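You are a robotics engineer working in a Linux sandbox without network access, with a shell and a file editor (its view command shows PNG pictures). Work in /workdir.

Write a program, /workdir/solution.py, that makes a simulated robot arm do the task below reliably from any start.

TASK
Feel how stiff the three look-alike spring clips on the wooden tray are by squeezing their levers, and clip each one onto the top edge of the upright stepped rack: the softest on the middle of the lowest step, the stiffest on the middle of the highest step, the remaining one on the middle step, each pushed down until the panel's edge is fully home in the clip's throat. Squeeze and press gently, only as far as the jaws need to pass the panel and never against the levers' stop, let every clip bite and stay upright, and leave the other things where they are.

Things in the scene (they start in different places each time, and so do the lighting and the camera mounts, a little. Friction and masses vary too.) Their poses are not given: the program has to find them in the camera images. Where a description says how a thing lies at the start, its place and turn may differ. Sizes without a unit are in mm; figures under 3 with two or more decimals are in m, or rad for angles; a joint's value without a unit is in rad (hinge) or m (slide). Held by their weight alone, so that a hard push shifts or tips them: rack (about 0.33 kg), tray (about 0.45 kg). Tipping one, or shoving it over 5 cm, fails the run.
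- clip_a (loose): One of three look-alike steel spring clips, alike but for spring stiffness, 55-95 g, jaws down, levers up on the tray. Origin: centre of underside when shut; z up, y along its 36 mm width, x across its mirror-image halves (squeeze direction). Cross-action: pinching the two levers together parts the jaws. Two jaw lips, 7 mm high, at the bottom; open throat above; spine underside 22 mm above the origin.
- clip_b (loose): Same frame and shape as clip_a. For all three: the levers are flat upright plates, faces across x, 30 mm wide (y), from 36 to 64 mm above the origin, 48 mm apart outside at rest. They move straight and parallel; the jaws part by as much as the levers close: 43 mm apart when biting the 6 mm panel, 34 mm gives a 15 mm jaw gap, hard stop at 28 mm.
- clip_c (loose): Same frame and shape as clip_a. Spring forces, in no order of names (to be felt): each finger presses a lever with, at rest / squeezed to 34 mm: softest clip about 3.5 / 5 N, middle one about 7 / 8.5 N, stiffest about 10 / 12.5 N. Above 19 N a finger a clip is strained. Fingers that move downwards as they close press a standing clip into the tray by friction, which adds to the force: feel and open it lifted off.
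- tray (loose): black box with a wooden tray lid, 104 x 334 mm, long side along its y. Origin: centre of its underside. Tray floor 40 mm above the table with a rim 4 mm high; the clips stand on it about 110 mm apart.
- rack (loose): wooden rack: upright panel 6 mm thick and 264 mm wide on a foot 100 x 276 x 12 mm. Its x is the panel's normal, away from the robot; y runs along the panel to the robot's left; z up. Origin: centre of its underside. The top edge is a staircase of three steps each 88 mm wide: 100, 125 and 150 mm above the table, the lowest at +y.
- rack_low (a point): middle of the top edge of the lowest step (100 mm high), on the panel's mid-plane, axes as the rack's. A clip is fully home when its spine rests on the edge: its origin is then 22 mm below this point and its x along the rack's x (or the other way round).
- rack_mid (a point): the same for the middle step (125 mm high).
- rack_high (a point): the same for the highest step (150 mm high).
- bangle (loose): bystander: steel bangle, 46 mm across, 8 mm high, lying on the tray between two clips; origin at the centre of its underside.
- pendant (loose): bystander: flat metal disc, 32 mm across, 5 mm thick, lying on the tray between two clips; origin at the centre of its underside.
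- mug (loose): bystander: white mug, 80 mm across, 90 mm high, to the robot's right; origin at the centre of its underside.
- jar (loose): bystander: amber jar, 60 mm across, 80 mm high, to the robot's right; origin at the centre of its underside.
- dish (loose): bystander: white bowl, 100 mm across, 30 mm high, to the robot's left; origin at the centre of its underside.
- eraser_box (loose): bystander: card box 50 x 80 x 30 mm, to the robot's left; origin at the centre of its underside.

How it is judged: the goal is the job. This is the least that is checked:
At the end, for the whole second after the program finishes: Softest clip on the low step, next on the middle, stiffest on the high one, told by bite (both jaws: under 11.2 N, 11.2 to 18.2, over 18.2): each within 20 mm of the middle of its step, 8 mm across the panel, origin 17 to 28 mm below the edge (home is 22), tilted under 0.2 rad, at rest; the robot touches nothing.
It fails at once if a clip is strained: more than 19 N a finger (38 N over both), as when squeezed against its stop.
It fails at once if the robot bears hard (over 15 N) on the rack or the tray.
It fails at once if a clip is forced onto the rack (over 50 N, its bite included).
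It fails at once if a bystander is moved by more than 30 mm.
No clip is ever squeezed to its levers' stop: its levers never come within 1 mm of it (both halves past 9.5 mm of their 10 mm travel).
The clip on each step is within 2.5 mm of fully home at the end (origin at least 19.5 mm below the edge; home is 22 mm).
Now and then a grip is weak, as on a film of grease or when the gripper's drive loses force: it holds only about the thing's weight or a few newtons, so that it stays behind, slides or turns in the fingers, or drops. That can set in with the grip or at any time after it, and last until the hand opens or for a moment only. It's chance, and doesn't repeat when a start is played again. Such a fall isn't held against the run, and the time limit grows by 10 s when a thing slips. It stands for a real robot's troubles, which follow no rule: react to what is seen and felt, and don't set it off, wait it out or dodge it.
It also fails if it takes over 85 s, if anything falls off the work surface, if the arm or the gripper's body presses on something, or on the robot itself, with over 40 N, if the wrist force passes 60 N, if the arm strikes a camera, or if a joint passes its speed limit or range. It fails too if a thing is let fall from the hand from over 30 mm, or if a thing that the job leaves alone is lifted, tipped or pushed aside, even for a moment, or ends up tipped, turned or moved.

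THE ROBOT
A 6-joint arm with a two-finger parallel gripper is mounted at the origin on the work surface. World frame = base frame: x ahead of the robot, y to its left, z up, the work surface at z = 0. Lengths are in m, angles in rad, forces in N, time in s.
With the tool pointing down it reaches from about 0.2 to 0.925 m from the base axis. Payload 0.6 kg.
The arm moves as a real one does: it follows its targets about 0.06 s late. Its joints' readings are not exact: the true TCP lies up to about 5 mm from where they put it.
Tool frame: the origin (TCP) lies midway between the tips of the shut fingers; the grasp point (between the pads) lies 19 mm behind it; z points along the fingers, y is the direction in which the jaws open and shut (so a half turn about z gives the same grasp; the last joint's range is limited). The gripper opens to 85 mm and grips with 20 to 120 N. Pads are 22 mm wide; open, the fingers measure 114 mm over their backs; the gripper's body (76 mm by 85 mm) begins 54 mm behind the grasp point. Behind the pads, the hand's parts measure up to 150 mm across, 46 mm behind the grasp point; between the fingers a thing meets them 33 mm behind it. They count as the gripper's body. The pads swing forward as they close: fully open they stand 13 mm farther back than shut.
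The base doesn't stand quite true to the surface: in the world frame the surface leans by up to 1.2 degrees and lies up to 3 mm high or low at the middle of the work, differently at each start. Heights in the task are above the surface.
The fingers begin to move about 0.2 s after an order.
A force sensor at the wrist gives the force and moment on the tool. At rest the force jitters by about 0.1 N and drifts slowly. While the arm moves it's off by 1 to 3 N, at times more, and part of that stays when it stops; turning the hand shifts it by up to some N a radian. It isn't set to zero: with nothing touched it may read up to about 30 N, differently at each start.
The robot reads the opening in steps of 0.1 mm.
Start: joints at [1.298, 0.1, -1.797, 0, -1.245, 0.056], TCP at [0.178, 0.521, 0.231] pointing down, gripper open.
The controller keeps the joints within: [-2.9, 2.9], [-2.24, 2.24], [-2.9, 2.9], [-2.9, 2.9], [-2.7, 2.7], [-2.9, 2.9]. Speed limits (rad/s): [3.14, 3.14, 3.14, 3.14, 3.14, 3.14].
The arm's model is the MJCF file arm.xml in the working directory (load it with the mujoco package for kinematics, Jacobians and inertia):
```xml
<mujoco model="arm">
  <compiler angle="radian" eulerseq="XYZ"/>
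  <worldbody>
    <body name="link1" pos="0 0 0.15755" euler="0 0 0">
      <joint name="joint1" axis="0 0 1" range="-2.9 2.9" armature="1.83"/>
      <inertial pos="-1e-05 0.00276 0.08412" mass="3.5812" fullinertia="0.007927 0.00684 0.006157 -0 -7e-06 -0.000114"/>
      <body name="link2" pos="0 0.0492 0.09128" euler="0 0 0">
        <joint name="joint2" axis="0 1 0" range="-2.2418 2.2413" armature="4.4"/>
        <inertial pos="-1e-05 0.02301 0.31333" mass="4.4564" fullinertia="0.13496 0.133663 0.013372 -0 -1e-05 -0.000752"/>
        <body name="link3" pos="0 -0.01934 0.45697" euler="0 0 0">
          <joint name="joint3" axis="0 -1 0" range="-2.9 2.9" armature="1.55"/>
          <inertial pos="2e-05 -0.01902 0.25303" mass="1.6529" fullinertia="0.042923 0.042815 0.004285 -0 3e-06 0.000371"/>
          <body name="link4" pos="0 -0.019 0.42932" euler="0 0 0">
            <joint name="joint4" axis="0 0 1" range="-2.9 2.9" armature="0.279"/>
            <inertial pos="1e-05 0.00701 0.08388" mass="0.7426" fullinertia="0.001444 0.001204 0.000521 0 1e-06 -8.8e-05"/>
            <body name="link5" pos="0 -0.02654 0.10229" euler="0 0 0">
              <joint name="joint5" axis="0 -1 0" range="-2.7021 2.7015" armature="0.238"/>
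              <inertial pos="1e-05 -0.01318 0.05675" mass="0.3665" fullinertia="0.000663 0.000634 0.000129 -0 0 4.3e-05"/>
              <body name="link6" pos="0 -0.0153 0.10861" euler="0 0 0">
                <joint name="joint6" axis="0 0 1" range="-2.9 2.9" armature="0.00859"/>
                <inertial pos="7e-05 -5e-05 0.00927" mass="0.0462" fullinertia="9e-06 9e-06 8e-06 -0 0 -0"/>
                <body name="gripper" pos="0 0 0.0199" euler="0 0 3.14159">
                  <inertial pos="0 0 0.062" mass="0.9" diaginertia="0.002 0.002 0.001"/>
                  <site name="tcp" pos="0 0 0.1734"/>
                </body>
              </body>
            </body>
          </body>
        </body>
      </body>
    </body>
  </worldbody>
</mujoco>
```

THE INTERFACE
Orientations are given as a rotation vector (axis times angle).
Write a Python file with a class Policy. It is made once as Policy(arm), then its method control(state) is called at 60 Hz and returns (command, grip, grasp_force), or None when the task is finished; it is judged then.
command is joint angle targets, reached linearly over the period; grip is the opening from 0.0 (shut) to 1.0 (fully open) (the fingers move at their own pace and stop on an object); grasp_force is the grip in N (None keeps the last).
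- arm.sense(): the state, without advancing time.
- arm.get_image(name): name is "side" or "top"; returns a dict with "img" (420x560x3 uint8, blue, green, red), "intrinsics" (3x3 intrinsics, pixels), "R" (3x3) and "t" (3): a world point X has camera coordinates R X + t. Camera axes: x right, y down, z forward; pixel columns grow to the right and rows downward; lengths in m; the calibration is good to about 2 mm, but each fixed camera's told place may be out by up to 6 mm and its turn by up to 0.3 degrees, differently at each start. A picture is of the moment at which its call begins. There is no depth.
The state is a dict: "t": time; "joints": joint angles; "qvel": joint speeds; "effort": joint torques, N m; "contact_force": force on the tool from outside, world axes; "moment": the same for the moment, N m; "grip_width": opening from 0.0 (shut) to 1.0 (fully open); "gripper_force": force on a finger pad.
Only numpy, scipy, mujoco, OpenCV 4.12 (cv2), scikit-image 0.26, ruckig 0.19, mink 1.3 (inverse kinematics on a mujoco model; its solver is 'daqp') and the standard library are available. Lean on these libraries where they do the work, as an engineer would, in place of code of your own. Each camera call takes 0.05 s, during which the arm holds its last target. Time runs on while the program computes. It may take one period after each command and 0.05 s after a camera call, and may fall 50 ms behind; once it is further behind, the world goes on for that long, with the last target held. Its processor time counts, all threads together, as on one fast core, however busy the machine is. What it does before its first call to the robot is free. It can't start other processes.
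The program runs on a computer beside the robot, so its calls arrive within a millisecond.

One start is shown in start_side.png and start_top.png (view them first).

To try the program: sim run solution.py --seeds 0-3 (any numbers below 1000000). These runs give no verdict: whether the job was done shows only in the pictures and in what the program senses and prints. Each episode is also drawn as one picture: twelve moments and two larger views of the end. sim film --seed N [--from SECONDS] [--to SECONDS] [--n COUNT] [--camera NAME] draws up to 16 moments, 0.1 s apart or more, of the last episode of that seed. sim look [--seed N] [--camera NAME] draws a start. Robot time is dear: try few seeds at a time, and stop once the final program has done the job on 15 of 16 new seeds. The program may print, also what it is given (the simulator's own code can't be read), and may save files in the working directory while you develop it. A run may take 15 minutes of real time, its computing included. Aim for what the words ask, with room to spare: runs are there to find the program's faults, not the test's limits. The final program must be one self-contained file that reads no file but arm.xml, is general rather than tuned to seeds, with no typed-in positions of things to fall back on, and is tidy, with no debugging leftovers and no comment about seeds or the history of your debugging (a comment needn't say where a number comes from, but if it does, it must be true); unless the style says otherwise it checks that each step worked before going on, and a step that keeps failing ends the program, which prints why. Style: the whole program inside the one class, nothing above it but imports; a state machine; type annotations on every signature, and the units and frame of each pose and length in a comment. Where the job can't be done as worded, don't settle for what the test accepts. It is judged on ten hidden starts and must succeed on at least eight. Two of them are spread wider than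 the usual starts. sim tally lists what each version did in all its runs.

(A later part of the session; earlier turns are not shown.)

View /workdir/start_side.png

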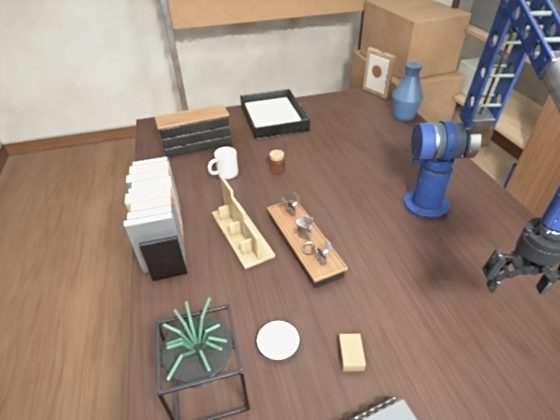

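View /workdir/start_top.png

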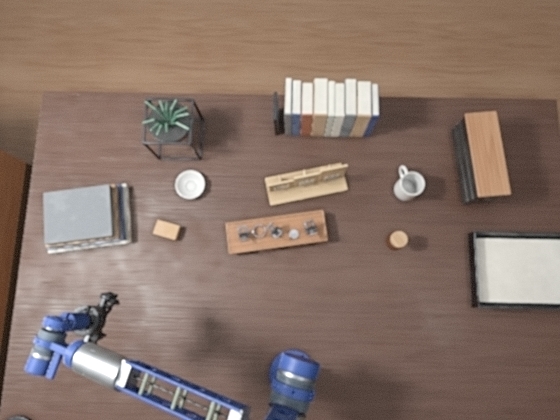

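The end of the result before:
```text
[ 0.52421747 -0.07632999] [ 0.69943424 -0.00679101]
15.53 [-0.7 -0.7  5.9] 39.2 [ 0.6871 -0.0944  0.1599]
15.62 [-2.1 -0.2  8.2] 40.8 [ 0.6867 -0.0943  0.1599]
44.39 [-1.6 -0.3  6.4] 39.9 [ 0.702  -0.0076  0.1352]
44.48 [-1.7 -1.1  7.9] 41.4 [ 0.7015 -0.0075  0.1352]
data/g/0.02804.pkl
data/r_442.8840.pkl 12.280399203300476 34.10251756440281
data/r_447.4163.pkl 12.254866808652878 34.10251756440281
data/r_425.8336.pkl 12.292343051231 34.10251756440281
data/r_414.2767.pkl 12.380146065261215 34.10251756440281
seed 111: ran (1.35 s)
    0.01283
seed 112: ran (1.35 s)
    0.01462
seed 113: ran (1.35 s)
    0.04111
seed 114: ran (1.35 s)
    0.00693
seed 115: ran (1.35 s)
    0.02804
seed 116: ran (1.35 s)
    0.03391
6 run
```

```bash
cd /workdir; python3 - <<'E'
import ast
s=open('solution.py').read();t=ast.parse(s)
print([type(n).__name__ for n in t.body], len(s.splitlines()), max(map(len,s.splitlines())), 'DBG' in s, 'seed' in s)
for n in ast.walk(t):
    if isinstance(n,ast.Lambda): print('lambda',n.lineno)
    if isinstance(n,ast.FunctionDef):
        if n.returns is None or any(a.annotation is None and a.arg!='self' for a in n.args.args): print('unannotated',n.name)
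        if s.count(n.name)<2: print('unused',n.name)
for n in t.body[-1].body:
    if isinstance(n,ast.Assign) and s.count(n.targets[0].id)<2: print('unused',n.targets[0].id)
E
sed -n '135,400p' solution.py; sim run solution.py --seeds 115
```

```text
['Import', 'ImportFrom', 'ImportFrom', 'ImportFrom', 'Import', 'Import', 'Import', 'Import', 'Import', 'ImportFrom', 'ImportFrom', 'ImportFrom', 'ClassDef'] 1245 110 False False
unused __init__
            "survey": self._survey, "choose": self._choose, "reach": self._reach,
            "pinch": self._pinch, "feel": self._feel, "carry": self._carry,
            "line_up": self._line_up, "press": self._press, "bite": self._bite,
            "regrip": self._regrip, "unclip": self._unclip, "put_back": self._put_back,
            "search": self._search, "stand_up": self._stand_up}
        name = "survey"
        while name != "end":
            name = yield from states[name]()

    def _retry(self, trouble: str, remedy: str) -> str:
        """Reports trouble; names the remedy's state, or ends if it persists."""
        self.tries[trouble] = self.tries.get(trouble, 0) + 1
        if self.tries[trouble] >= self.MAX_TRIES:
            print(f"Giving up after {self.MAX_TRIES} tries: {trouble}.")
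            return "end"
        print(f"{self.state['t']:.1f} s: {trouble}")
        return remedy

    # ------------------------------------------------------------- usual states

    def _survey(self) -> Steps:
        """Finds tray, rack and clips, and ties both cameras to the hand."""
        yield from self._move(self.parked)
        self.cameras, pictures = self._take_pictures(self.CAMERAS, 3)
        outlines = self._find_tray_and_rack(pictures)
        if outlines is None:
            return self._retry("tray or rack not found", "survey")

        # Leaning sideways, beside the tray, the fingers face both cameras.
        self.opening = self.PASS_OPENING
        aside = [-0.09, 0.12 - 0.05 * self.tries.get("hand not seen", 0), 0.19]  # m, world
        yield from self._move(self._pose(self.tray[:3, 3] + aside) @ self._turn([0.9, 0, 0]))
        yield from self._wait(0.25)
        shown = self._take_pictures(self.CAMERAS, 2)[1]
        hand = self._measured_hand()
        shifts = {name: self._find_hand(name, shown[name], pictures[name], hand)
                  for name in self.CAMERAS}
        if any(shift is None for shift in shifts.values()):
            return self._retry("hand not seen", "survey")
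        self._adjust_cameras(outlines, hand, shifts)

        self._model_scenery(pictures)
        self._mark_jewellery(pictures["top"])
        places = [self.tray @ self._pose([0, slot * self.CLIP_SPACING, self.TRAY_FLOOR])
                  for slot in (1, 0, -1)]
        self.waiting = [self._find_clip(pictures, self.jewellery, place) for place in places]
        if any(clip is None for clip in self.waiting):
            return self._retry("clip not found on the tray", "survey")
        return "choose"

    def _choose(self) -> Steps:
        """Turns to the next clip, or draws back when there is none."""
        if not self.waiting:
            yield from self._move(self._raised(self.hand, 0.03))
            print("All three clips are home.")
            return "end"
        self.clip = self.waiting.pop(0)
        self.tries = {}
        return "reach"

    def _reach(self) -> Steps:
        """Lowers the open fingers about the levers of the standing clip."""
        if self._clearance(self._raised(self.clip, self.GRIP_HEIGHT), self.WIDE_OPENING) < 0.002:
            return self._retry("clip is hemmed in", "stand_up")
        self.opening = self.WIDE_OPENING
        self.clip = self._within_wrist_range(self.clip)
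        yield from self._travel(self._raised(self.clip, self.GRIP_HEIGHT + 0.045))
        if (yield from self._advance(0.045, 0.04, 5.0)):
            yield from self._move(self._raised(self.hand, 0.05))
            return self._retry("fingers landed on something", "search")
        self.touches = []
        return "pinch"

    def _pinch(self) -> Steps:
        """Takes the levers lightly, and turns the hand if it meets them askew.

        Friction keeps a skewed clip from squaring up between the pads. It
        shows as a first touch at a wider opening than the levers' own.
        """
        yield from self._set_opening(0.058, 0.08, settle=0)
        touch = yield from self._set_opening(self.HOLD_OPENING, 0.022)
        if self._empty():
            yield from self._let_go()
            return self._retry("no levers between the fingers", "search")
        square = touch < self._span_askew(self.MAX_SKEW)
        if square and self._holding():
            yaw = self._yaw(np.linalg.inv(self.clip) @ self.hand)
            self.clip = self.clip @ self._turn([0, 0, yaw])
            return "feel"
        yield from self._set_opening(self.LOOSE_OPENING, 0.08)
        if square:
            return self._retry("no firm hold on the levers", "pinch")
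        # One touch doesn't tell which way, so take the yaw that explains them all.
        self.touches.append((self._yaw(np.linalg.inv(self.clip) @ self.hand), touch))
        yaws = np.linspace(-0.6, 0.6, 121)
        errors = sum(2**index * (self._span_askew(yaws - tried) - opening)**2
                     for index, (tried, opening) in enumerate(self.touches))
        yield from self._move(self.hand @ self._turn([0, 0, yaws[errors.argmin()] - self.touches[-1][0]]))
        return self._retry("clip askew between the pads", "pinch")

    def _feel(self) -> Steps:
        """Lifts the clip off, opens its jaws and reads its spring force."""
        yield from self._move(self._raised(self.hand, 0.012))
        yield from self._set_opening(self.PASS_OPENING, 0.025)
        forces = []
        for _ in range(5):
            forces.append(self.state["gripper_force"])
            yield
        if not self._holding() or np.ptp(forces) > 0.5:
            return self._retry("grip failed while feeling", "put_back")
        picture = self._take_pictures(["side"], 2)[1]["side"]
        if self._look_at_hand(picture)[1] and "clip slid on lifting" not in self.tries:
            return self._retry("clip slid on lifting", "put_back")
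        force = np.mean(forces)
        self.step = int(np.abs(force - self.SPRING_FORCES).argmin())
        print(f"{self.state['t']:.1f} s: spring force {force:.1f} N, so step {self.step + 1} of 3")
        if self.step in self.filled:
            return self._retry("clip feels like one already placed", "put_back")
        return "carry"

    def _carry(self) -> Steps:
        """Brings the open clip over its step."""
        self.misses = 0
        hover = self._over_step(self.HOVER)
        yield from self._travel(hover, self._holding)
        if self._holding():
            return "line_up"
        over_step = np.linalg.norm(self.hand[:2, 3] - hover[:2, 3]) < 0.01
        return self._retry("grip failed on the way", "regrip" if over_step else "put_back")

    def _line_up(self) -> Steps:
        """Centres the jaws over the panel as the side camera sees them."""
        yield from self._wait(0.2)
        picture = self._take_pictures(["side"], 2)[1]["side"]
        error, slid = self._look_at_hand(picture)
        if not self._holding():
            return self._retry("grip failed over the rack", "regrip")
        if slid and "clip slid on the way" not in self.tries:
            return self._retry("clip slid on the way", "put_back")
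        self._track_rack(picture)
        across = -error @ self.rack[:3, 0] + (0, 0.003, -0.003)[self.misses]  # m, rack x
        yield from self._move(self._over_step(self.HOVER) @ self._pose([across, 0, 0]))
        return "press"

    def _press(self) -> Steps:
        """Lowers the open clip until its spine is felt on the edge."""
        home = self._over_step(-self.THROAT_DEPTH)
        touched = False
        for height, speed in ((0.005, 0.016), (-0.011, 0.006)):  # m over home, m/s
            if not touched and self._holding():
                touched = yield from self._advance(self._height_over(home) - height, speed,
                                                   going=self._holding)
        short = self._height_over(home)
        if not self._holding():
            return self._retry("grip failed while pressing", "regrip")
        if not touched:
            return self._retry("edge not felt", "regrip")
        if short > self.THROAT_DEPTH - 0.006:
            self.misses += 1
            yield from self._move(self._raised(self.hand, self.HOVER), 0.05)
            return self._retry("jaws missed the panel", "line_up" if self.misses < 3 else "put_back")
        # A clip that has slid or turned touches early. If a fresh grip ends at
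        # the same height again, it is the edge that is higher than it looked.
        expected = short < 0 or np.abs(np.subtract(self.seatings, short)).min() < 0.0035
        self.seatings = [short] if expected else [*self.seatings, short]
        return "bite" if expected else self._retry("clip shifted in the fingers", "put_back")

    def _bite(self) -> Steps:
        """Lets the clip bite: on the panel its levers stop short of the pads."""
        start, across, given = self.hand, self.rack[:3, 0], 0.0
        zero = yield from self._resting_force()
        for _ in self._set_opening(self.HOLD_OPENING, 0.02):
            # The hand gives way to the first jaw that touches, sparing the rack.
            push = (self.state["contact_force"] - zero) @ across
            given += 0.004 * self.PERIOD * (push - np.clip(push, -0.4, 0.4))
            self.hand = self._pose(across * np.clip(given, -0.003, 0.003)) @ start
            yield
        if not self._empty():
            return self._retry("clip doesn't bite", "put_back")
        yield from self._let_go()
        self.filled.append(self.step)
        return "choose"

    # ------------------------------------------------------------- recovery states

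    def _regrip(self) -> Steps:
        """After a slip at the step: tells a clip in the hand from one on the panel."""
        yield from self._set_opening(self.HOLD_OPENING, 0.03)
        if not self._empty():
            return "put_back"
        yield from self._set_opening(self.LOOSE_OPENING, 0.08)
        return "unclip"

    def _unclip(self) -> Steps:
        """Takes a clip that may have caught the panel below the open fingers."""
        depth = self._height_over(self._over_edge(self.hand[:3, 3], 0.006 - self.THROAT_DEPTH))
        if depth > 0:
            yield from self._advance(depth, 0.03, 4.0)
        yield from self._set_opening(self.LEVER_SPAN, 0.08, settle=0)
        yield from self._set_opening(self.PASS_OPENING, 0.025)
        if self._empty():
            yield from self._let_go()
            return self._retry("clip dropped", "search")
        return "put_back"

    def _put_back(self) -> Steps:
        """Stands the clip where it was taken from, for a fresh hold on it."""
        def still_there() -> bool:
            return not self._empty()

        grip = self._raised(self.clip, self.GRIP_HEIGHT)
        if np.linalg.norm(self.hand[:3, 3] - grip[:3, 3]) > 0.03:
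            yield from self._travel(self._raised(grip, 0.036), still_there)
        yield from self._set_opening(self.HOLD_OPENING, 0.04)
        if self._empty():
            yield from self._let_go()
            return self._retry("clip dropped", "search")
        # A clip taken off the panel may sit higher in the fingers than usual.
        yield from self._advance(self._height_over(grip) + 0.014, 0.014, going=still_there)
        yield from self._set_opening(self.LOOSE_OPENING, 0.05)
        yield from self._move(grip, 0.05)
        self.touches = []
        return "pinch"

    def _search(self) -> Steps:
        """Clears the view and finds how the lost clip rests."""
        self.opening = self.FULL_OPENING
        yield from self._travel(self.parked)
        yield from self._wait(0.15)
        pictures = self._take_pictures(self.CAMERAS, 2)[1]
        self._track_rack(pictures["side"])
        place, on_panel, ignored = self._spot_lost_clip(pictures)
        if on_panel:
            self.opening = self.WIDE_OPENING
            yield from self._travel(self._over_edge(place, 0.045))
            return self._retry("clip caught on the panel", "unclip")
        clip = self._find_clip(pictures, ignored, self._support(place), fallen=True)
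        if clip is None:
            return self._retry("lost clip not found", "search")
        if clip[2, 2] < self.UPRIGHT:
            self.clip = clip
            return self._retry("clip has fallen over", "stand_up")
        self.clip = self._support(clip[:3, 3]) @ self._turn([0, 0, self._yaw(clip)])
        return "reach"

    def _stand_up(self) -> Steps:
        """Takes the fallen clip with a leaning hand and sets it down in the open."""
        plan = self._plan_stand_up()
        if plan is None:
            return self._retry("no room for the hand about the fallen clip", "search")
        self.opening = plan.span + self.SLACK
        for waypoint in plan.way_in:
            yield from self._move(waypoint)
        blocked = ((yield from self._advance(plan.run_in - 0.012, 0.035, 4.0))
                   or (yield from self._advance(0.012, 0.015, 4.0)))
        if blocked or not (yield from self._take_gently(plan.span)):
            yield from self._set_opening(plan.span + self.SLACK, 0.08)
            for waypoint in plan.way_in[::-1]:
                yield from self._move(waypoint)
            return self._retry("fallen clip not taken", "search")
        for waypoint in plan.way_over:
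            yield from self._move(waypoint, 0.35)
            if self._empty():
                yield from self._move(self._raised(self.hand, self.CEILING - self.hand[2, 3]))
                return self._retry("clip dropped", "search")
        yield from self._advance(0.024, 0.014, direction=-self.table[:3, 2])
seed 115: ran (47.53 s, 1.34 s of it while the program computed)
  peaks (forces smoothed over 0.04 s; joint_speed as a share of its limit): {'wrist_N': 4.88, 'joint_speed': 0.72}
  printed:
    8.3 s: spring force 8.3 N, so step 2 of 3
    22.8 s: spring force 12.2 N, so step 3 of 3
    37.5 s: spring force 4.8 N, so step 1 of 3
    All three clips are home.
seed 115 drawn, picture: /workdir/pics/film_92_115.png
1 run
```

```bash
cd /workdir; cat dev/dbg_solution.py dev/hook.py > dev/t.py; cat >> dev/t.py <<'E'
    dropped=False
    def _carry(s):
        s.dropped=not s.dropped
        if not s.dropped: return 'end'
        yaw=(int(s.tray[0,3]*1e4)%5-2)*.5
        g=s.tray@s._pose([-.15,.1,.045],yaw)@s._turn([0,.55*(1 if yaw>0 else -1),0])
        yield from s._move(s._raised(s.hand,.08));yield from s._set_opening(.045,.05)
        yield from s._move(s._raised(g,.1));yield from s._move(g)
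        yield from s._set_opening(.085,.1);yield from s._move(s._raised(s.hand,.1))
        return 'search'
    def _retry(s,a,b):
        r=super()._retry(a,b)
        return 'end' if s.state['t']>45 else r
E
sim run dev/t.py --seeds 30-31 | grep -v -e agree -e "DBG hand" -e adjust -e "DBG rack" -e look;  python3 - <<'E'
import pickle,glob,os
for f in sorted(glob.glob('/workdir/data/r_*'),key=os.path.getmtime)[-2:]:
    log=pickle.load(open(f,'rb'))[0];print(f,max(l['gripper_force'] for l in log if l['t']>14),' '.join('%.0f:%.1f/%.1f'%(l['t'],l['grip_width']*85,l['gripper_force']) for l in log[::20] if l['t']>20 and l['grip_width']*85<44))
E
```

```text
seed 30: ran (24.85 s, 3.28 s of it while the program computed)
  peaks (forces smoothed over 0.04 s; joint_speed as a share of its limit): {'wrist_N': 4.54, 'joint_speed': 0.72}
  printed:
    DBG clip [-3.   1.3  0. ] 13.6 [0. 0. 1.] 0.37
    DBG clip [ 7.  -1.2  0. ] 7.4 [0. 0. 1.] 0.39
    DBG clip [2.  3.8 0. ] 1.8 [0. 0. 1.] 0.34
    DBG skew 47.4
    8.4 s: spring force 4.7 N, so step 1 of 3
    DBG clip [-3.8  4.   0.4] -69.9 [ 0.07 -0.07  1.  ] 0.15
    DBG skew 47.4
    23.4 s: spring force 4.7 N, so step 1 of 3
    saved 425.3535
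seed 31: ran (24.71 s, 3.36 s of it while the program computed)
  peaks (forces smoothed over 0.04 s; joint_speed as a share of its limit): {'wrist_N': 4.33, 'joint_speed': 0.72}
  printed:
    DBG clip [ 9.  -3.6  0. ] 10.5 [0. 0. 1.] 0.25
    DBG clip [ 3.8 -3.9  0. ] 15.7 [0. 0. 1.] 0.33
    DBG clip [-4.5 -1.5  0. ] -14.5 [0. 0. 1.] 0.34
    DBG skew 47.9
    8.6 s: spring force 4.8 N, so step 1 of 3
    DBG clip [ 2.4 -1.   0.1] 26.9 [-0.07 -0.03  1.  ] 0.16
    DBG skew 47.9
    23.2 s: spring force 4.7 N, so step 1 of 3
    saved 443.9082
seed 30 drawn, picture: /workdir/pics/film_94_30.png
seed 31 drawn, picture: /workdir/pics/film_94_31.png
2 run
/workdir/data/r_425.3535.pkl 4.7013600915670395 23:36.3/4.5
/workdir/data/r_443.9082.pkl 4.750111699104309 23:39.2/4.3 23:34.1/4.7
```

```bash
cd /workdir; sed -i -e 's/yaw=(int(s.tray\[0,3\]\*1e4)%5-2)\*.5/yaw=-1.57+(int(s.tray[0,3]*1e4)%3-1)*.3/' -e 's/\[-.15,.1,.045\],yaw)@s._turn(\[0,.55\*(1 if yaw>0 else -1),0\])/[-.15,.1,.058],yaw)@s._turn([0,1.0,0])/' -e 's/_set_opening(.085,.1);yield from s._move(s._raised(s.hand,.1))/_set_opening(.066,.1);yield from s._move(s.hand@s._pose([0,0,.07]));yield from s._move(s._raised(s.hand,.1))/' dev/t.py
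sim run dev/t.py --seeds 30-31 | grep -v -e agree -e "DBG hand" -e adjust -e "DBG rack" -e look;  python3 - <<'E'
import pickle,glob,os
for f in sorted(glob.glob('/workdir/data/r_*'),key=os.path.getmtime)[-2:]:
    log=pickle.load(open(f,'rb'))[0];print(f,max(l['gripper_force'] for l in log if l['t']>16),' '.join('%.0f:%.1f/%.1f'%(l['t'],l['grip_width']*85,l['gripper_force']) for l in log[::20] if l['t']>20 and l['grip_width']*85<44))
E
```

```text
seed 30: ran (25.92 s, 3.26 s of it while the program computed)
  peaks (forces smoothed over 0.04 s; joint_speed as a share of its limit): {'wrist_N': 4.54, 'joint_speed': 0.74}
  printed:
    DBG clip [-3.   1.3  0. ] 13.6 [0. 0. 1.] 0.37
    DBG clip [ 7.  -1.2  0. ] 7.4 [0. 0. 1.] 0.39
    DBG clip [2. 4. 0.] 2.3 [0. 0. 1.] 0.34
    DBG skew 47.4
    8.4 s: spring force 4.7 N, so step 1 of 3
    DBG clip [5.1 8.4 1.5] -104.4 [0.05 0.06 1.  ] 0.16
    DBG skew 47.4
    24.4 s: spring force 4.7 N, so step 1 of 3
    saved 425.3535
seed 31: ran (25.85 s, 3.13 s of it while the program computed)
  peaks (forces smoothed over 0.04 s; joint_speed as a share of its limit): {'wrist_N': 4.33, 'joint_speed': 0.72}
  printed:
    DBG clip [ 9.  -3.6  0. ] 10.5 [0. 0. 1.] 0.25
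    DBG clip [ 3.8 -3.9  0. ] 15.7 [0. 0. 1.] 0.33
    DBG clip [-4.5 -1.5  0. ] -14.5 [0. 0. 1.] 0.34
    DBG skew 47.9
    8.5 s: spring force 4.8 N, so step 1 of 3
    DBG clip [ 1.5  4.  -0.5] -91.3 [ 0.05 -0.01  1.  ] 0.19
    DBG skew 47.4
    24.3 s: spring force 4.7 N, so step 1 of 3
    saved 443.9082
seed 30 drawn, picture: /workdir/pics/film_96_30.png
seed 31 drawn, picture: /workdir/pics/film_96_31.png
2 run
/workdir/data/r_443.9082.pkl 4.696361348032951 24:40.0/4.2 24:34.1/4.7
/workdir/data/r_425.3535.pkl 4.701033309102058 24:38.7/4.3 24:34.1/4.7
```

```bash
cd /workdir; cat dev/dbg_solution.py dev/hook.py > dev/t.py; cat >> dev/t.py <<'E'
    first=True; hack=False
    def _resting(s,turn): return super()._resting(s.ON_SIDE[0] if s.hack else turn)
    def _grips(s): return [g for g in super()._grips() if not s.hack or g[1]<.04]
    def _reach(s):
        if s.first:
            s.first=False;s.hack=True
            yield from s._move(s._pose(s.hand[:3,3]+[0,0,.05]))
            r=yield from s._stand_up();s.hack=False;print('laid',r);return 'search'
        return (yield from super()._reach())
    def _carry(s):
        yield
        return 'end'
    def _retry(s,a,b):
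        r=super()._retry(a,b)
        return 'end' if s.state['t']>50 else r
E
sim run dev/t.py --seeds 30-31 | grep -v -e agree -e "DBG hand" -e adjust -e "DBG rack" -e look;  python3 - <<'E'
import pickle,glob,os
for f in sorted(glob.glob('/workdir/data/r_*'),key=os.path.getmtime)[-2:]:
    log=pickle.load(open(f,'rb'))[0];print(f,max(l['gripper_force'] for l in log),' '.join('%.0f:%.1f/%.1f'%(l['t'],l['grip_width']*85,l['gripper_force']) for l in log[::30] if l['t']>6 and l['grip_width']*85<38))
E
```

```text
seed 30: ran (15.62 s, 3.02 s of it while the program computed)
  peaks (forces smoothed over 0.04 s; joint_speed as a share of its limit): {'wrist_N': 4.54, 'joint_speed': 0.72}
  printed:
    DBG clip [-3.   1.3  0. ] 13.6 [0. 0. 1.] 0.37
    DBG clip [ 7.  -1.2  0. ] 7.4 [0. 0. 1.] 0.39
    DBG clip [2. 4. 0.] 2.3 [0. 0. 1.] 0.34
    4.3 s: no room for the hand about the fallen clip
    laid search
    DBG clip [-3.6 -4.7  2.1] -5.0 [ 0.   -0.05  1.  ] 0.3
    DBG skew 47.4
    14.1 s: spring force 4.7 N, so step 1 of 3
    saved 425.3535
seed 31: ran (15.86 s, 3.11 s of it while the program computed)
  peaks (forces smoothed over 0.04 s; joint_speed as a share of its limit): {'wrist_N': 4.32, 'joint_speed': 0.72}
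  printed:
    DBG clip [ 8.9 -3.6  0. ] 10.2 [0. 0. 1.] 0.25
    DBG clip [ 3.7 -3.9  0. ] 16.1 [0. 0. 1.] 0.33
    DBG clip [-4.6 -1.5  0. ] -14.5 [0. 0. 1.] 0.34
    4.4 s: no room for the hand about the fallen clip
    laid search
    DBG clip [-0.1 -7.3  0.5] 11.2 [-0.  -0.1  1. ] 0.18
    DBG skew 47.9
    14.3 s: spring force 4.8 N, so step 1 of 3
    saved 443.9082
seed 30 drawn, picture: /workdir/pics/film_98_30.png
seed 31 drawn, picture: /workdir/pics/film_98_31.png
2 run
/workdir/data/r_425.3535.pkl 4.71398301422596 
/workdir/data/r_443.9082.pkl 4.759705290198326 14:34.1/4.8
```

```bash
cd /workdir; cat > dev/pl.py <<'E'
from hv import *
P,log,pics=restore('data/r_443.9082.pkl');P.state=pics[0]['state'];P.joints=P.state['joints'];P.hand=P.parked=pics[0]['hand']
print(P.tray[:2,3],P.rack[:2,3])
for nm,turn in(('side',P.ON_SIDE[0]),('end',P.ON_END[0]),('tips',P.ON_TIPS[0])):
  for pos in([-.14,.1,0],[0,.11,.04],[.1,.2,0]):
    o=''
    for yaw in np.arange(12)*np.pi/6:
        P.clip=P.tray@P._pose(pos,yaw)@P._resting(turn);pl=P._plan_stand_up()
        if pl is None: o+='-';continue
        if pl.placed[2,2]>.94: o+='1';continue
        P.clip=pl.placed;p2=P._plan_stand_up();o+='2' if p2 and p2.placed[2,2]>.94 else 'x'
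    print(nm,pos,o)
E
OMP_NUM_THREADS=1 python3 dev/pl.py
```

```text
[ 0.46629369 -0.0395688 ] [0.66447905 0.0104574 ]
side [-0.14, 0.1, 0] 111111111111
side [0, 0.11, 0.04] 111111111111
side [0.1, 0.2, 0] 111111111111
end [-0.14, 0.1, 0] 111111111221
end [0, 0.11, 0.04] 111111111111
end [0.1, 0.2, 0] 111111111111
tips [-0.14, 0.1, 0] 222222222222
tips [0, 0.11, 0.04] 222222222222
tips [0.1, 0.2, 0] 222222222222
```

```bash
cd /workdir; python3 - <<'E'
s=open('dev/t.py').read()
s=s.replace("s.ON_SIDE[0] if s.hack else turn","s.ON_TIPS[0] if s.hack and not any(turn) else turn")
s=s.replace("s.first=False;s.hack=True","s.first=False").replace("            r=yield from s._stand_up();","            yield from s._stand_up();s.hack=True\n            r=yield from s._stand_up();").replace("s.state['t']>50","s.state['t']>62")
open('dev/t.py','w').write(s)
E
sim run dev/t.py --seeds 30 | grep -v -e agree -e "DBG hand" -e adjust -e "DBG rack" -e look;  python3 - <<'E'
import pickle,glob,os
for f in sorted(glob.glob('/workdir/data/r_*'),key=os.path.getmtime)[-1:]:
    log=pickle.load(open(f,'rb'))[0];print(f,max(l['gripper_force'] for l in log),' '.join('%.0f:%.1f/%.1f'%(l['t'],l['grip_width']*85,l['gripper_force']) for l in log[::30] if l['t']>6 and l['grip_width']*85<38))
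E
```

```text
seed 30: ran (67.65 s, 3.47 s of it while the program computed)
  peaks (forces smoothed over 0.04 s; joint_speed as a share of its limit): {'wrist_N': 7.98, 'joint_speed': 0.72}
  printed:
    DBG clip [-3.   1.3  0. ] 13.6 [0. 0. 1.] 0.37
    DBG clip [ 7.  -1.2  0. ] 7.4 [0. 0. 1.] 0.39
    DBG clip [2.  3.8 0. ] 1.8 [0. 0. 1.] 0.34
    DBG rigid 35.6 4.4
    36.9 s: clip half way up
    laid stand_up
    DBG clip [24.4 15.  10.5] -161.8 [-0.92 -0.08  0.39] 0.13
    38.8 s: clip has fallen over
    DBG rigid 36.6 2.5
    DBG skew 48.8
    66.1 s: spring force 4.8 N, so step 1 of 3
    saved 425.3535
seed 30 drawn, picture: /workdir/pics/film_99_30.png
1 run
/workdir/data/r_425.3535.pkl 4.926265999674797 27:37.6/0.0 27:36.9/0.1 28:36.2/0.1 28:35.6/4.4 29:35.6/4.4 29:35.6/4.4 30:35.6/4.4 30:35.6/4.4 31:35.6/4.4 31:35.6/4.4 32:35.6/4.4 32:35.6/4.4 33:35.6/4.4 33:35.6/4.5 51:37.8/0.1 51:37.0/0.1 52:36.6/2.5 52:36.6/2.5 53:36.6/2.5 53:36.6/2.5 54:36.6/2.5 54:36.6/2.5 55:36.6/2.5 55:36.6/2.5 56:36.6/2.5 56:36.6/2.5 57:36.6/2.3
```

```bash
cd /workdir; python3 - <<'E'
import sys;sys.path.insert(0,'dev');from ed import Ed
e=Ed();e.rep('''self.state["gripper_force"] > 0.8:''','''self.state["gripper_force"] > 2.5:''');e.save()
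E
sim run solution.py --seeds 5000-5007 | grep -v printed
```

```text
seed 5000: ran (48.03 s, 1.21 s of it while the program computed)
  peaks (forces smoothed over 0.04 s; joint_speed as a share of its limit): {'wrist_N': 6.48, 'joint_speed': 0.72}
    8.5 s: spring force 8.3 N, so step 2 of 3
    21.9 s: spring force 12.2 N, so step 3 of 3
    36.5 s: spring force 4.7 N, so step 1 of 3
    All three clips are home.
seed 5001: ran (46.56 s, 1.18 s of it while the program computed)
  peaks (forces smoothed over 0.04 s; joint_speed as a share of its limit): {'wrist_N': 4.56, 'joint_speed': 0.72}
    8.6 s: spring force 4.8 N, so step 1 of 3
    22.5 s: spring force 8.3 N, so step 2 of 3
    36.5 s: spring force 12.3 N, so step 3 of 3
    All three clips are home.
seed 5002: ran (47.6 s, 1.32 s of it while the program computed)
  peaks (forces smoothed over 0.04 s; joint_speed as a share of its limit): {'wrist_N': 4.9, 'joint_speed': 0.72}
    8.4 s: spring force 8.3 N, so step 2 of 3
    22.6 s: spring force 12.3 N, so step 3 of 3
    36.8 s: spring force 4.7 N, so step 1 of 3
    All three clips are home.
seed 5003: ran (49.25 s, 1.22 s of it while the program computed)
  peaks (forces smoothed over 0.04 s; joint_speed as a share of its limit): {'wrist_N': 5.35, 'joint_speed': 0.72}
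    9.4 s: spring force 4.7 N, so step 1 of 3
    24.4 s: spring force 8.3 N, so step 2 of 3
    38.6 s: spring force 12.2 N, so step 3 of 3
    All three clips are home.
seed 5004: ran (48.1 s, 1.32 s of it while the program computed)
  peaks (forces smoothed over 0.04 s; joint_speed as a share of its limit): {'wrist_N': 5.23, 'joint_speed': 0.72}
    8.8 s: spring force 12.2 N, so step 3 of 3
    22.7 s: spring force 8.4 N, so step 2 of 3
    37.3 s: spring force 4.8 N, so step 1 of 3
    All three clips are home.
seed 5005: ran (47.71 s, 1.31 s of it while the program computed)
  peaks (forces smoothed over 0.04 s; joint_speed as a share of its limit): {'wrist_N': 7.09, 'joint_speed': 0.72}
    8.5 s: spring force 12.2 N, so step 3 of 3
    22.1 s: spring force 8.3 N, so step 2 of 3
    36.5 s: spring force 4.8 N, so step 1 of 3
    All three clips are home.
seed 5006: ran (46.25 s, 1.13 s of it while the program computed)
  peaks (forces smoothed over 0.04 s; joint_speed as a share of its limit): {'wrist_N': 8.66, 'joint_speed': 0.72}
    8.6 s: spring force 4.8 N, so step 1 of 3
    22.5 s: spring force 12.3 N, so step 3 of 3
    36.0 s: spring force 8.4 N, so step 2 of 3
    All three clips are home.
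seed 5007: ran (50.12 s, 1.18 s of it while the program computed)
  peaks (forces smoothed over 0.04 s; joint_speed as a share of its limit): {'wrist_N': 5.39, 'joint_speed': 0.72}
    9.0 s: spring force 12.2 N, so step 3 of 3
    23.3 s: spring force 4.7 N, so step 1 of 3
    39.0 s: spring force 8.3 N, so step 2 of 3
    All three clips are home.
seed 5000 drawn, picture: /workdir/pics/film_107_5000.png
seed 5001 drawn, picture: /workdir/pics/film_107_5001.png
seed 5002 drawn, picture: /workdir/pics/film_107_5002.png
seed 5003 drawn, picture: /workdir/pics/film_107_5003.png
seed 5004 drawn, picture: /workdir/pics/film_107_5004.png
seed 5005 drawn, picture: /workdir/pics/film_107_5005.png
seed 5006 drawn, picture: /workdir/pics/film_107_5006.png
seed 5007 drawn, picture: /workdir/pics/film_107_5007.png
8 run
```

```bash
cd /workdir; sim run solution.py --seeds 5008-5015 | grep -v -e printed -e drawn; python3 - <<'E'
import cv2,glob,numpy as np
L=[]
for s in range(5000,5016):
    im=cv2.imread(glob.glob(f'pics/film_*_{s}.png')[0]);g=im[675+120:675+330,600+170:600+410]
    g=cv2.resize(g,None,fx=2,fy=2,interpolation=cv2.INTER_CUBIC);cv2.putText(g,str(s),(380,410),0,.8,(0,255,255),2);L.append(g)
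cv2.imwrite('/tmp/a.png',np.vstack([np.hstack(L[i:i+4]) for i in range(0,16,4)]))
E
sim tally solution.py | tail -8
```

View /tmp/a.png

```text
seed 5008: ran (47.11 s, 1.16 s of it while the program computed)
  peaks (forces smoothed over 0.04 s; joint_speed as a share of its limit): {'wrist_N': 7.45, 'joint_speed': 0.72}
    8.6 s: spring force 12.3 N, so step 3 of 3
    22.4 s: spring force 4.7 N, so step 1 of 3
    36.7 s: spring force 8.3 N, so step 2 of 3
    All three clips are home.
seed 5009: ran (47.28 s, 1.22 s of it while the program computed)
  peaks (forces smoothed over 0.04 s; joint_speed as a share of its limit): {'wrist_N': 5.17, 'joint_speed': 0.72}
    8.4 s: spring force 8.3 N, so step 2 of 3
    22.2 s: spring force 12.2 N, so step 3 of 3
    36.4 s: spring force 4.8 N, so step 1 of 3
    All three clips are home.
seed 5010: ran (48.48 s, 1.23 s of it while the program computed)
  peaks (forces smoothed over 0.04 s; joint_speed as a share of its limit): {'wrist_N': 4.68, 'joint_speed': 0.72}
    8.5 s: spring force 12.2 N, so step 3 of 3
    23.1 s: spring force 8.3 N, so step 2 of 3
    37.7 s: spring force 4.7 N, so step 1 of 3
    All three clips are home.
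seed 5011: ran (47.08 s, 1.21 s of it while the program computed)
  peaks (forces smoothed over 0.04 s; joint_speed as a share of its limit): {'wrist_N': 4.87, 'joint_speed': 0.72}
    8.6 s: spring force 4.7 N, so step 1 of 3
    22.7 s: spring force 12.3 N, so step 3 of 3
    36.5 s: spring force 8.3 N, so step 2 of 3
    All three clips are home.
seed 5012: ran (47.38 s, 1.36 s of it while the program computed)
  peaks (forces smoothed over 0.04 s; joint_speed as a share of its limit): {'wrist_N': 5.96, 'joint_speed': 0.72}
    8.2 s: spring force 4.7 N, so step 1 of 3
    22.5 s: spring force 8.4 N, so step 2 of 3
    36.7 s: spring force 12.3 N, so step 3 of 3
    All three clips are home.
seed 5013: ran (48.83 s, 1.27 s of it while the program computed)
  peaks (forces smoothed over 0.04 s; joint_speed as a share of its limit): {'wrist_N': 7.01, 'joint_speed': 0.72}
    8.6 s: spring force 12.2 N, so step 3 of 3
    22.3 s: clip askew between the pads
    24.4 s: spring force 8.4 N, so step 2 of 3
    38.4 s: spring force 5.0 N, so step 1 of 3
    All three clips are home.
seed 5014: ran (48.66 s, 1.24 s of it while the program computed)
  peaks (forces smoothed over 0.04 s; joint_speed as a share of its limit): {'wrist_N': 5.36, 'joint_speed': 0.72}
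    8.2 s: spring force 4.7 N, so step 1 of 3
    22.6 s: spring force 8.3 N, so step 2 of 3
    37.7 s: spring force 12.2 N, so step 3 of 3
    All three clips are home.
seed 5015: ran (46.92 s, 1.1 s of it while the program computed)
  peaks (forces smoothed over 0.04 s; joint_speed as a share of its limit): {'wrist_N': 4.46, 'joint_speed': 0.72}
    8.5 s: spring force 8.3 N, so step 2 of 3
    22.1 s: spring force 12.2 N, so step 3 of 3
    36.1 s: spring force 4.7 N, so step 1 of 3
    All three clips are home.
8 run
version 14, dev/t.py: 4 runs, on seeds 101,113,118,133; peak wrist force 8 N, highest fall 0 mm, largest shift of a thing to be left alone 0 mm
version 15, dev/g3.py: 6 runs, on seeds 111-116; peak wrist force 0 N, highest fall 0 mm, largest shift of a thing to be left alone 0 mm
version 16, solution.py: 1 runs, on seeds 115; peak wrist force 5 N, highest fall 0 mm, largest shift of a thing to be left alone 0 mm
version 17, dev/t.py: 2 runs, on seeds 30-31; peak wrist force 4 N, highest fall 11 mm, largest shift of a thing to be left alone 0 mm
version 18, dev/t.py: 2 runs, on seeds 30-31; peak wrist force 4 N, highest fall 16 mm, largest shift of a thing to be left alone 0 mm
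version 19, dev/t.py: 2 runs, on seeds 30-31; peak wrist force 4 N, highest fall 0 mm, largest shift of a thing to be left alone 0 mm
version 20, dev/t.py: 1 runs, on seeds 30; peak wrist force 8 N, highest fall 0 mm, largest shift of a thing to be left alone 0 mm
version 21, solution.py as it stands: 16 runs, on seeds 5000-5015; peak wrist force 9 N, highest fall 0 mm, largest shift of a thing to be left alone 0 mm
```

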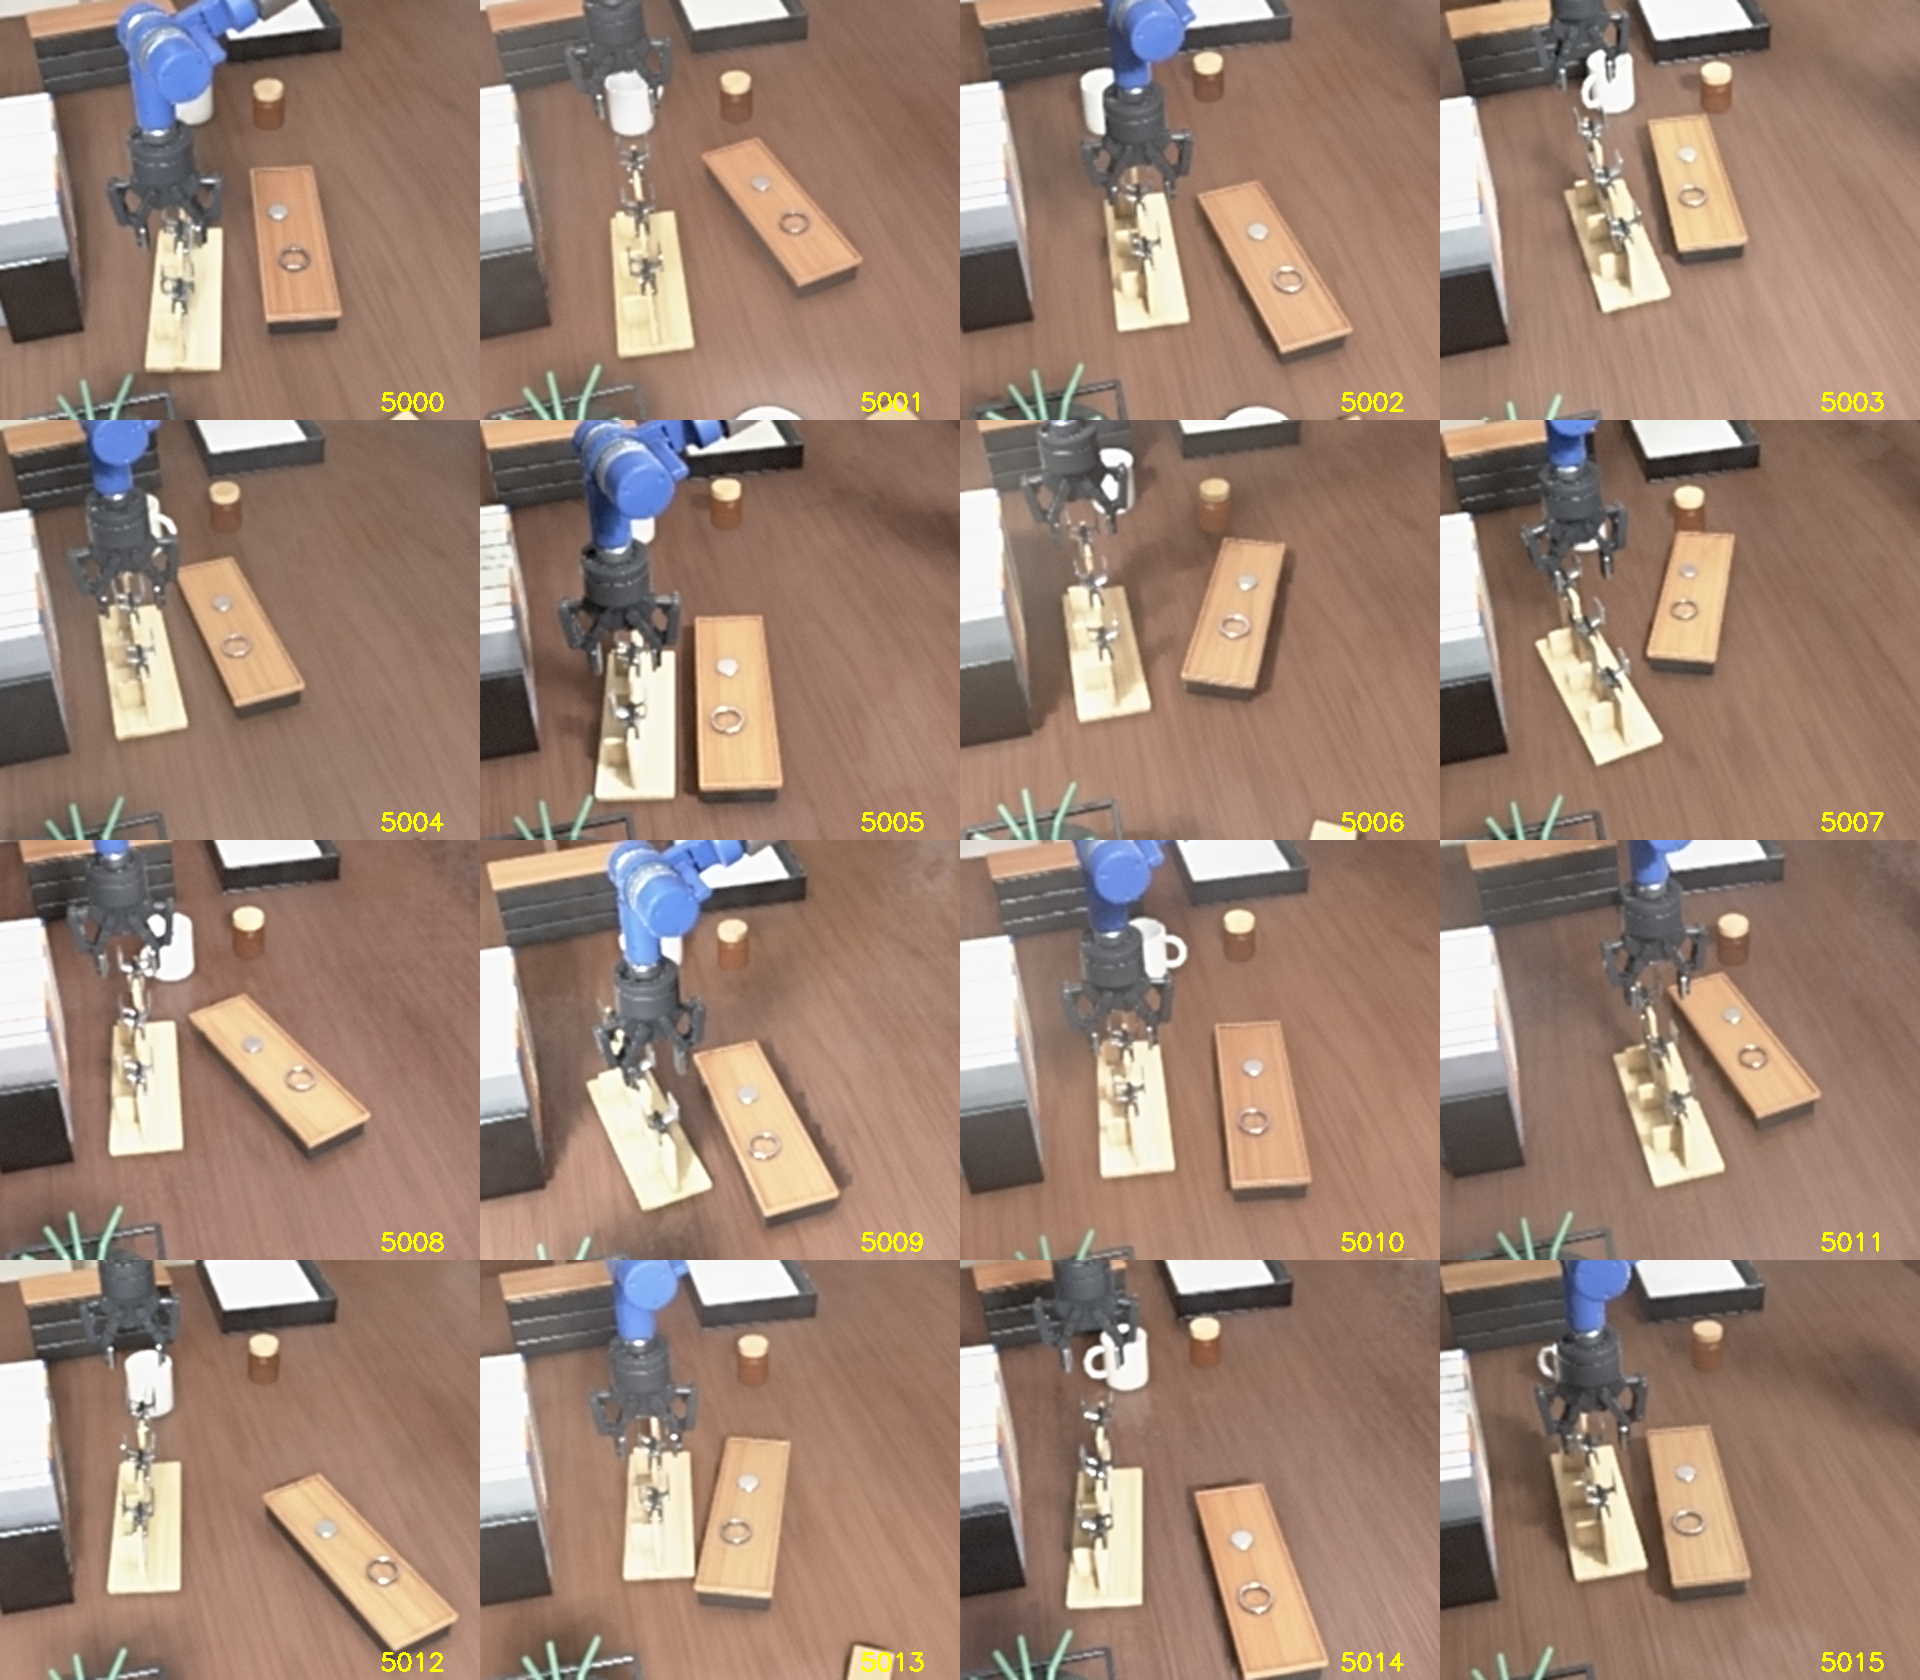

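```bash
cd /workdir; sim tally | cut -c1-220; rm -rf __pycache__; ls
```

```text
versions 1-9: 35 runs
version 10, dev/t.py: 3 runs, on seeds 23-25; peak wrist force 8 N, highest fall 106 mm, largest shift of a thing to be left alone 5 mm
version 11, dev/t2.py: 1 runs, on seeds 27; peak wrist force 60 N, highest fall 0 mm, largest shift of a thing to be left alone 0 mm
version 12, dev/t2.py: 2 runs, on seeds 27-28; peak wrist force 11 N, highest fall 0 mm, largest shift of a thing to be left alone 0 mm
version 13, dev/grab2.py: 40 runs, on seeds 100-139; peak wrist force 0 N, highest fall 0 mm, largest shift of a thing to be left alone 0 mm
version 14, dev/t.py: 4 runs, on seeds 101,113,118,133; peak wrist force 8 N, highest fall 0 mm, largest shift of a thing to be left alone 0 mm
version 15, dev/g3.py: 6 runs, on seeds 111-116; peak wrist force 0 N, highest fall 0 mm, largest shift of a thing to be left alone 0 mm
version 16, solution.py: 1 runs, on seeds 115; peak wrist force 5 N, highest fall 0 mm, largest shift of a thing to be left alone 0 mm
version 17, dev/t.py: 2 runs, on seeds 30-31; peak wrist force 4 N, highest fall 11 mm, largest shift of a thing to be left alone 0 mm
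version 18, dev/t.py: 2 runs, on seeds 30-31; peak wrist force 4 N, highest fall 16 mm, largest shift of a thing to be left alone 0 mm
version 19, dev/t.py: 2 runs, on seeds 30-31; peak wrist force 4 N, highest fall 0 mm, largest shift of a thing to be left alone 0 mm
version 20, dev/t.py: 1 runs, on seeds 30; peak wrist force 8 N, highest fall 0 mm, largest shift of a thing to be left alone 0 mm
version 21, solution.py as it stands: 16 runs, on seeds 5000-5015; peak wrist force 9 N, highest fall 0 mm, largest shift of a thing to be left alone 0 mm
arm.xml
data
dev
pics
solution.py
start_side.png
start_top.png
```

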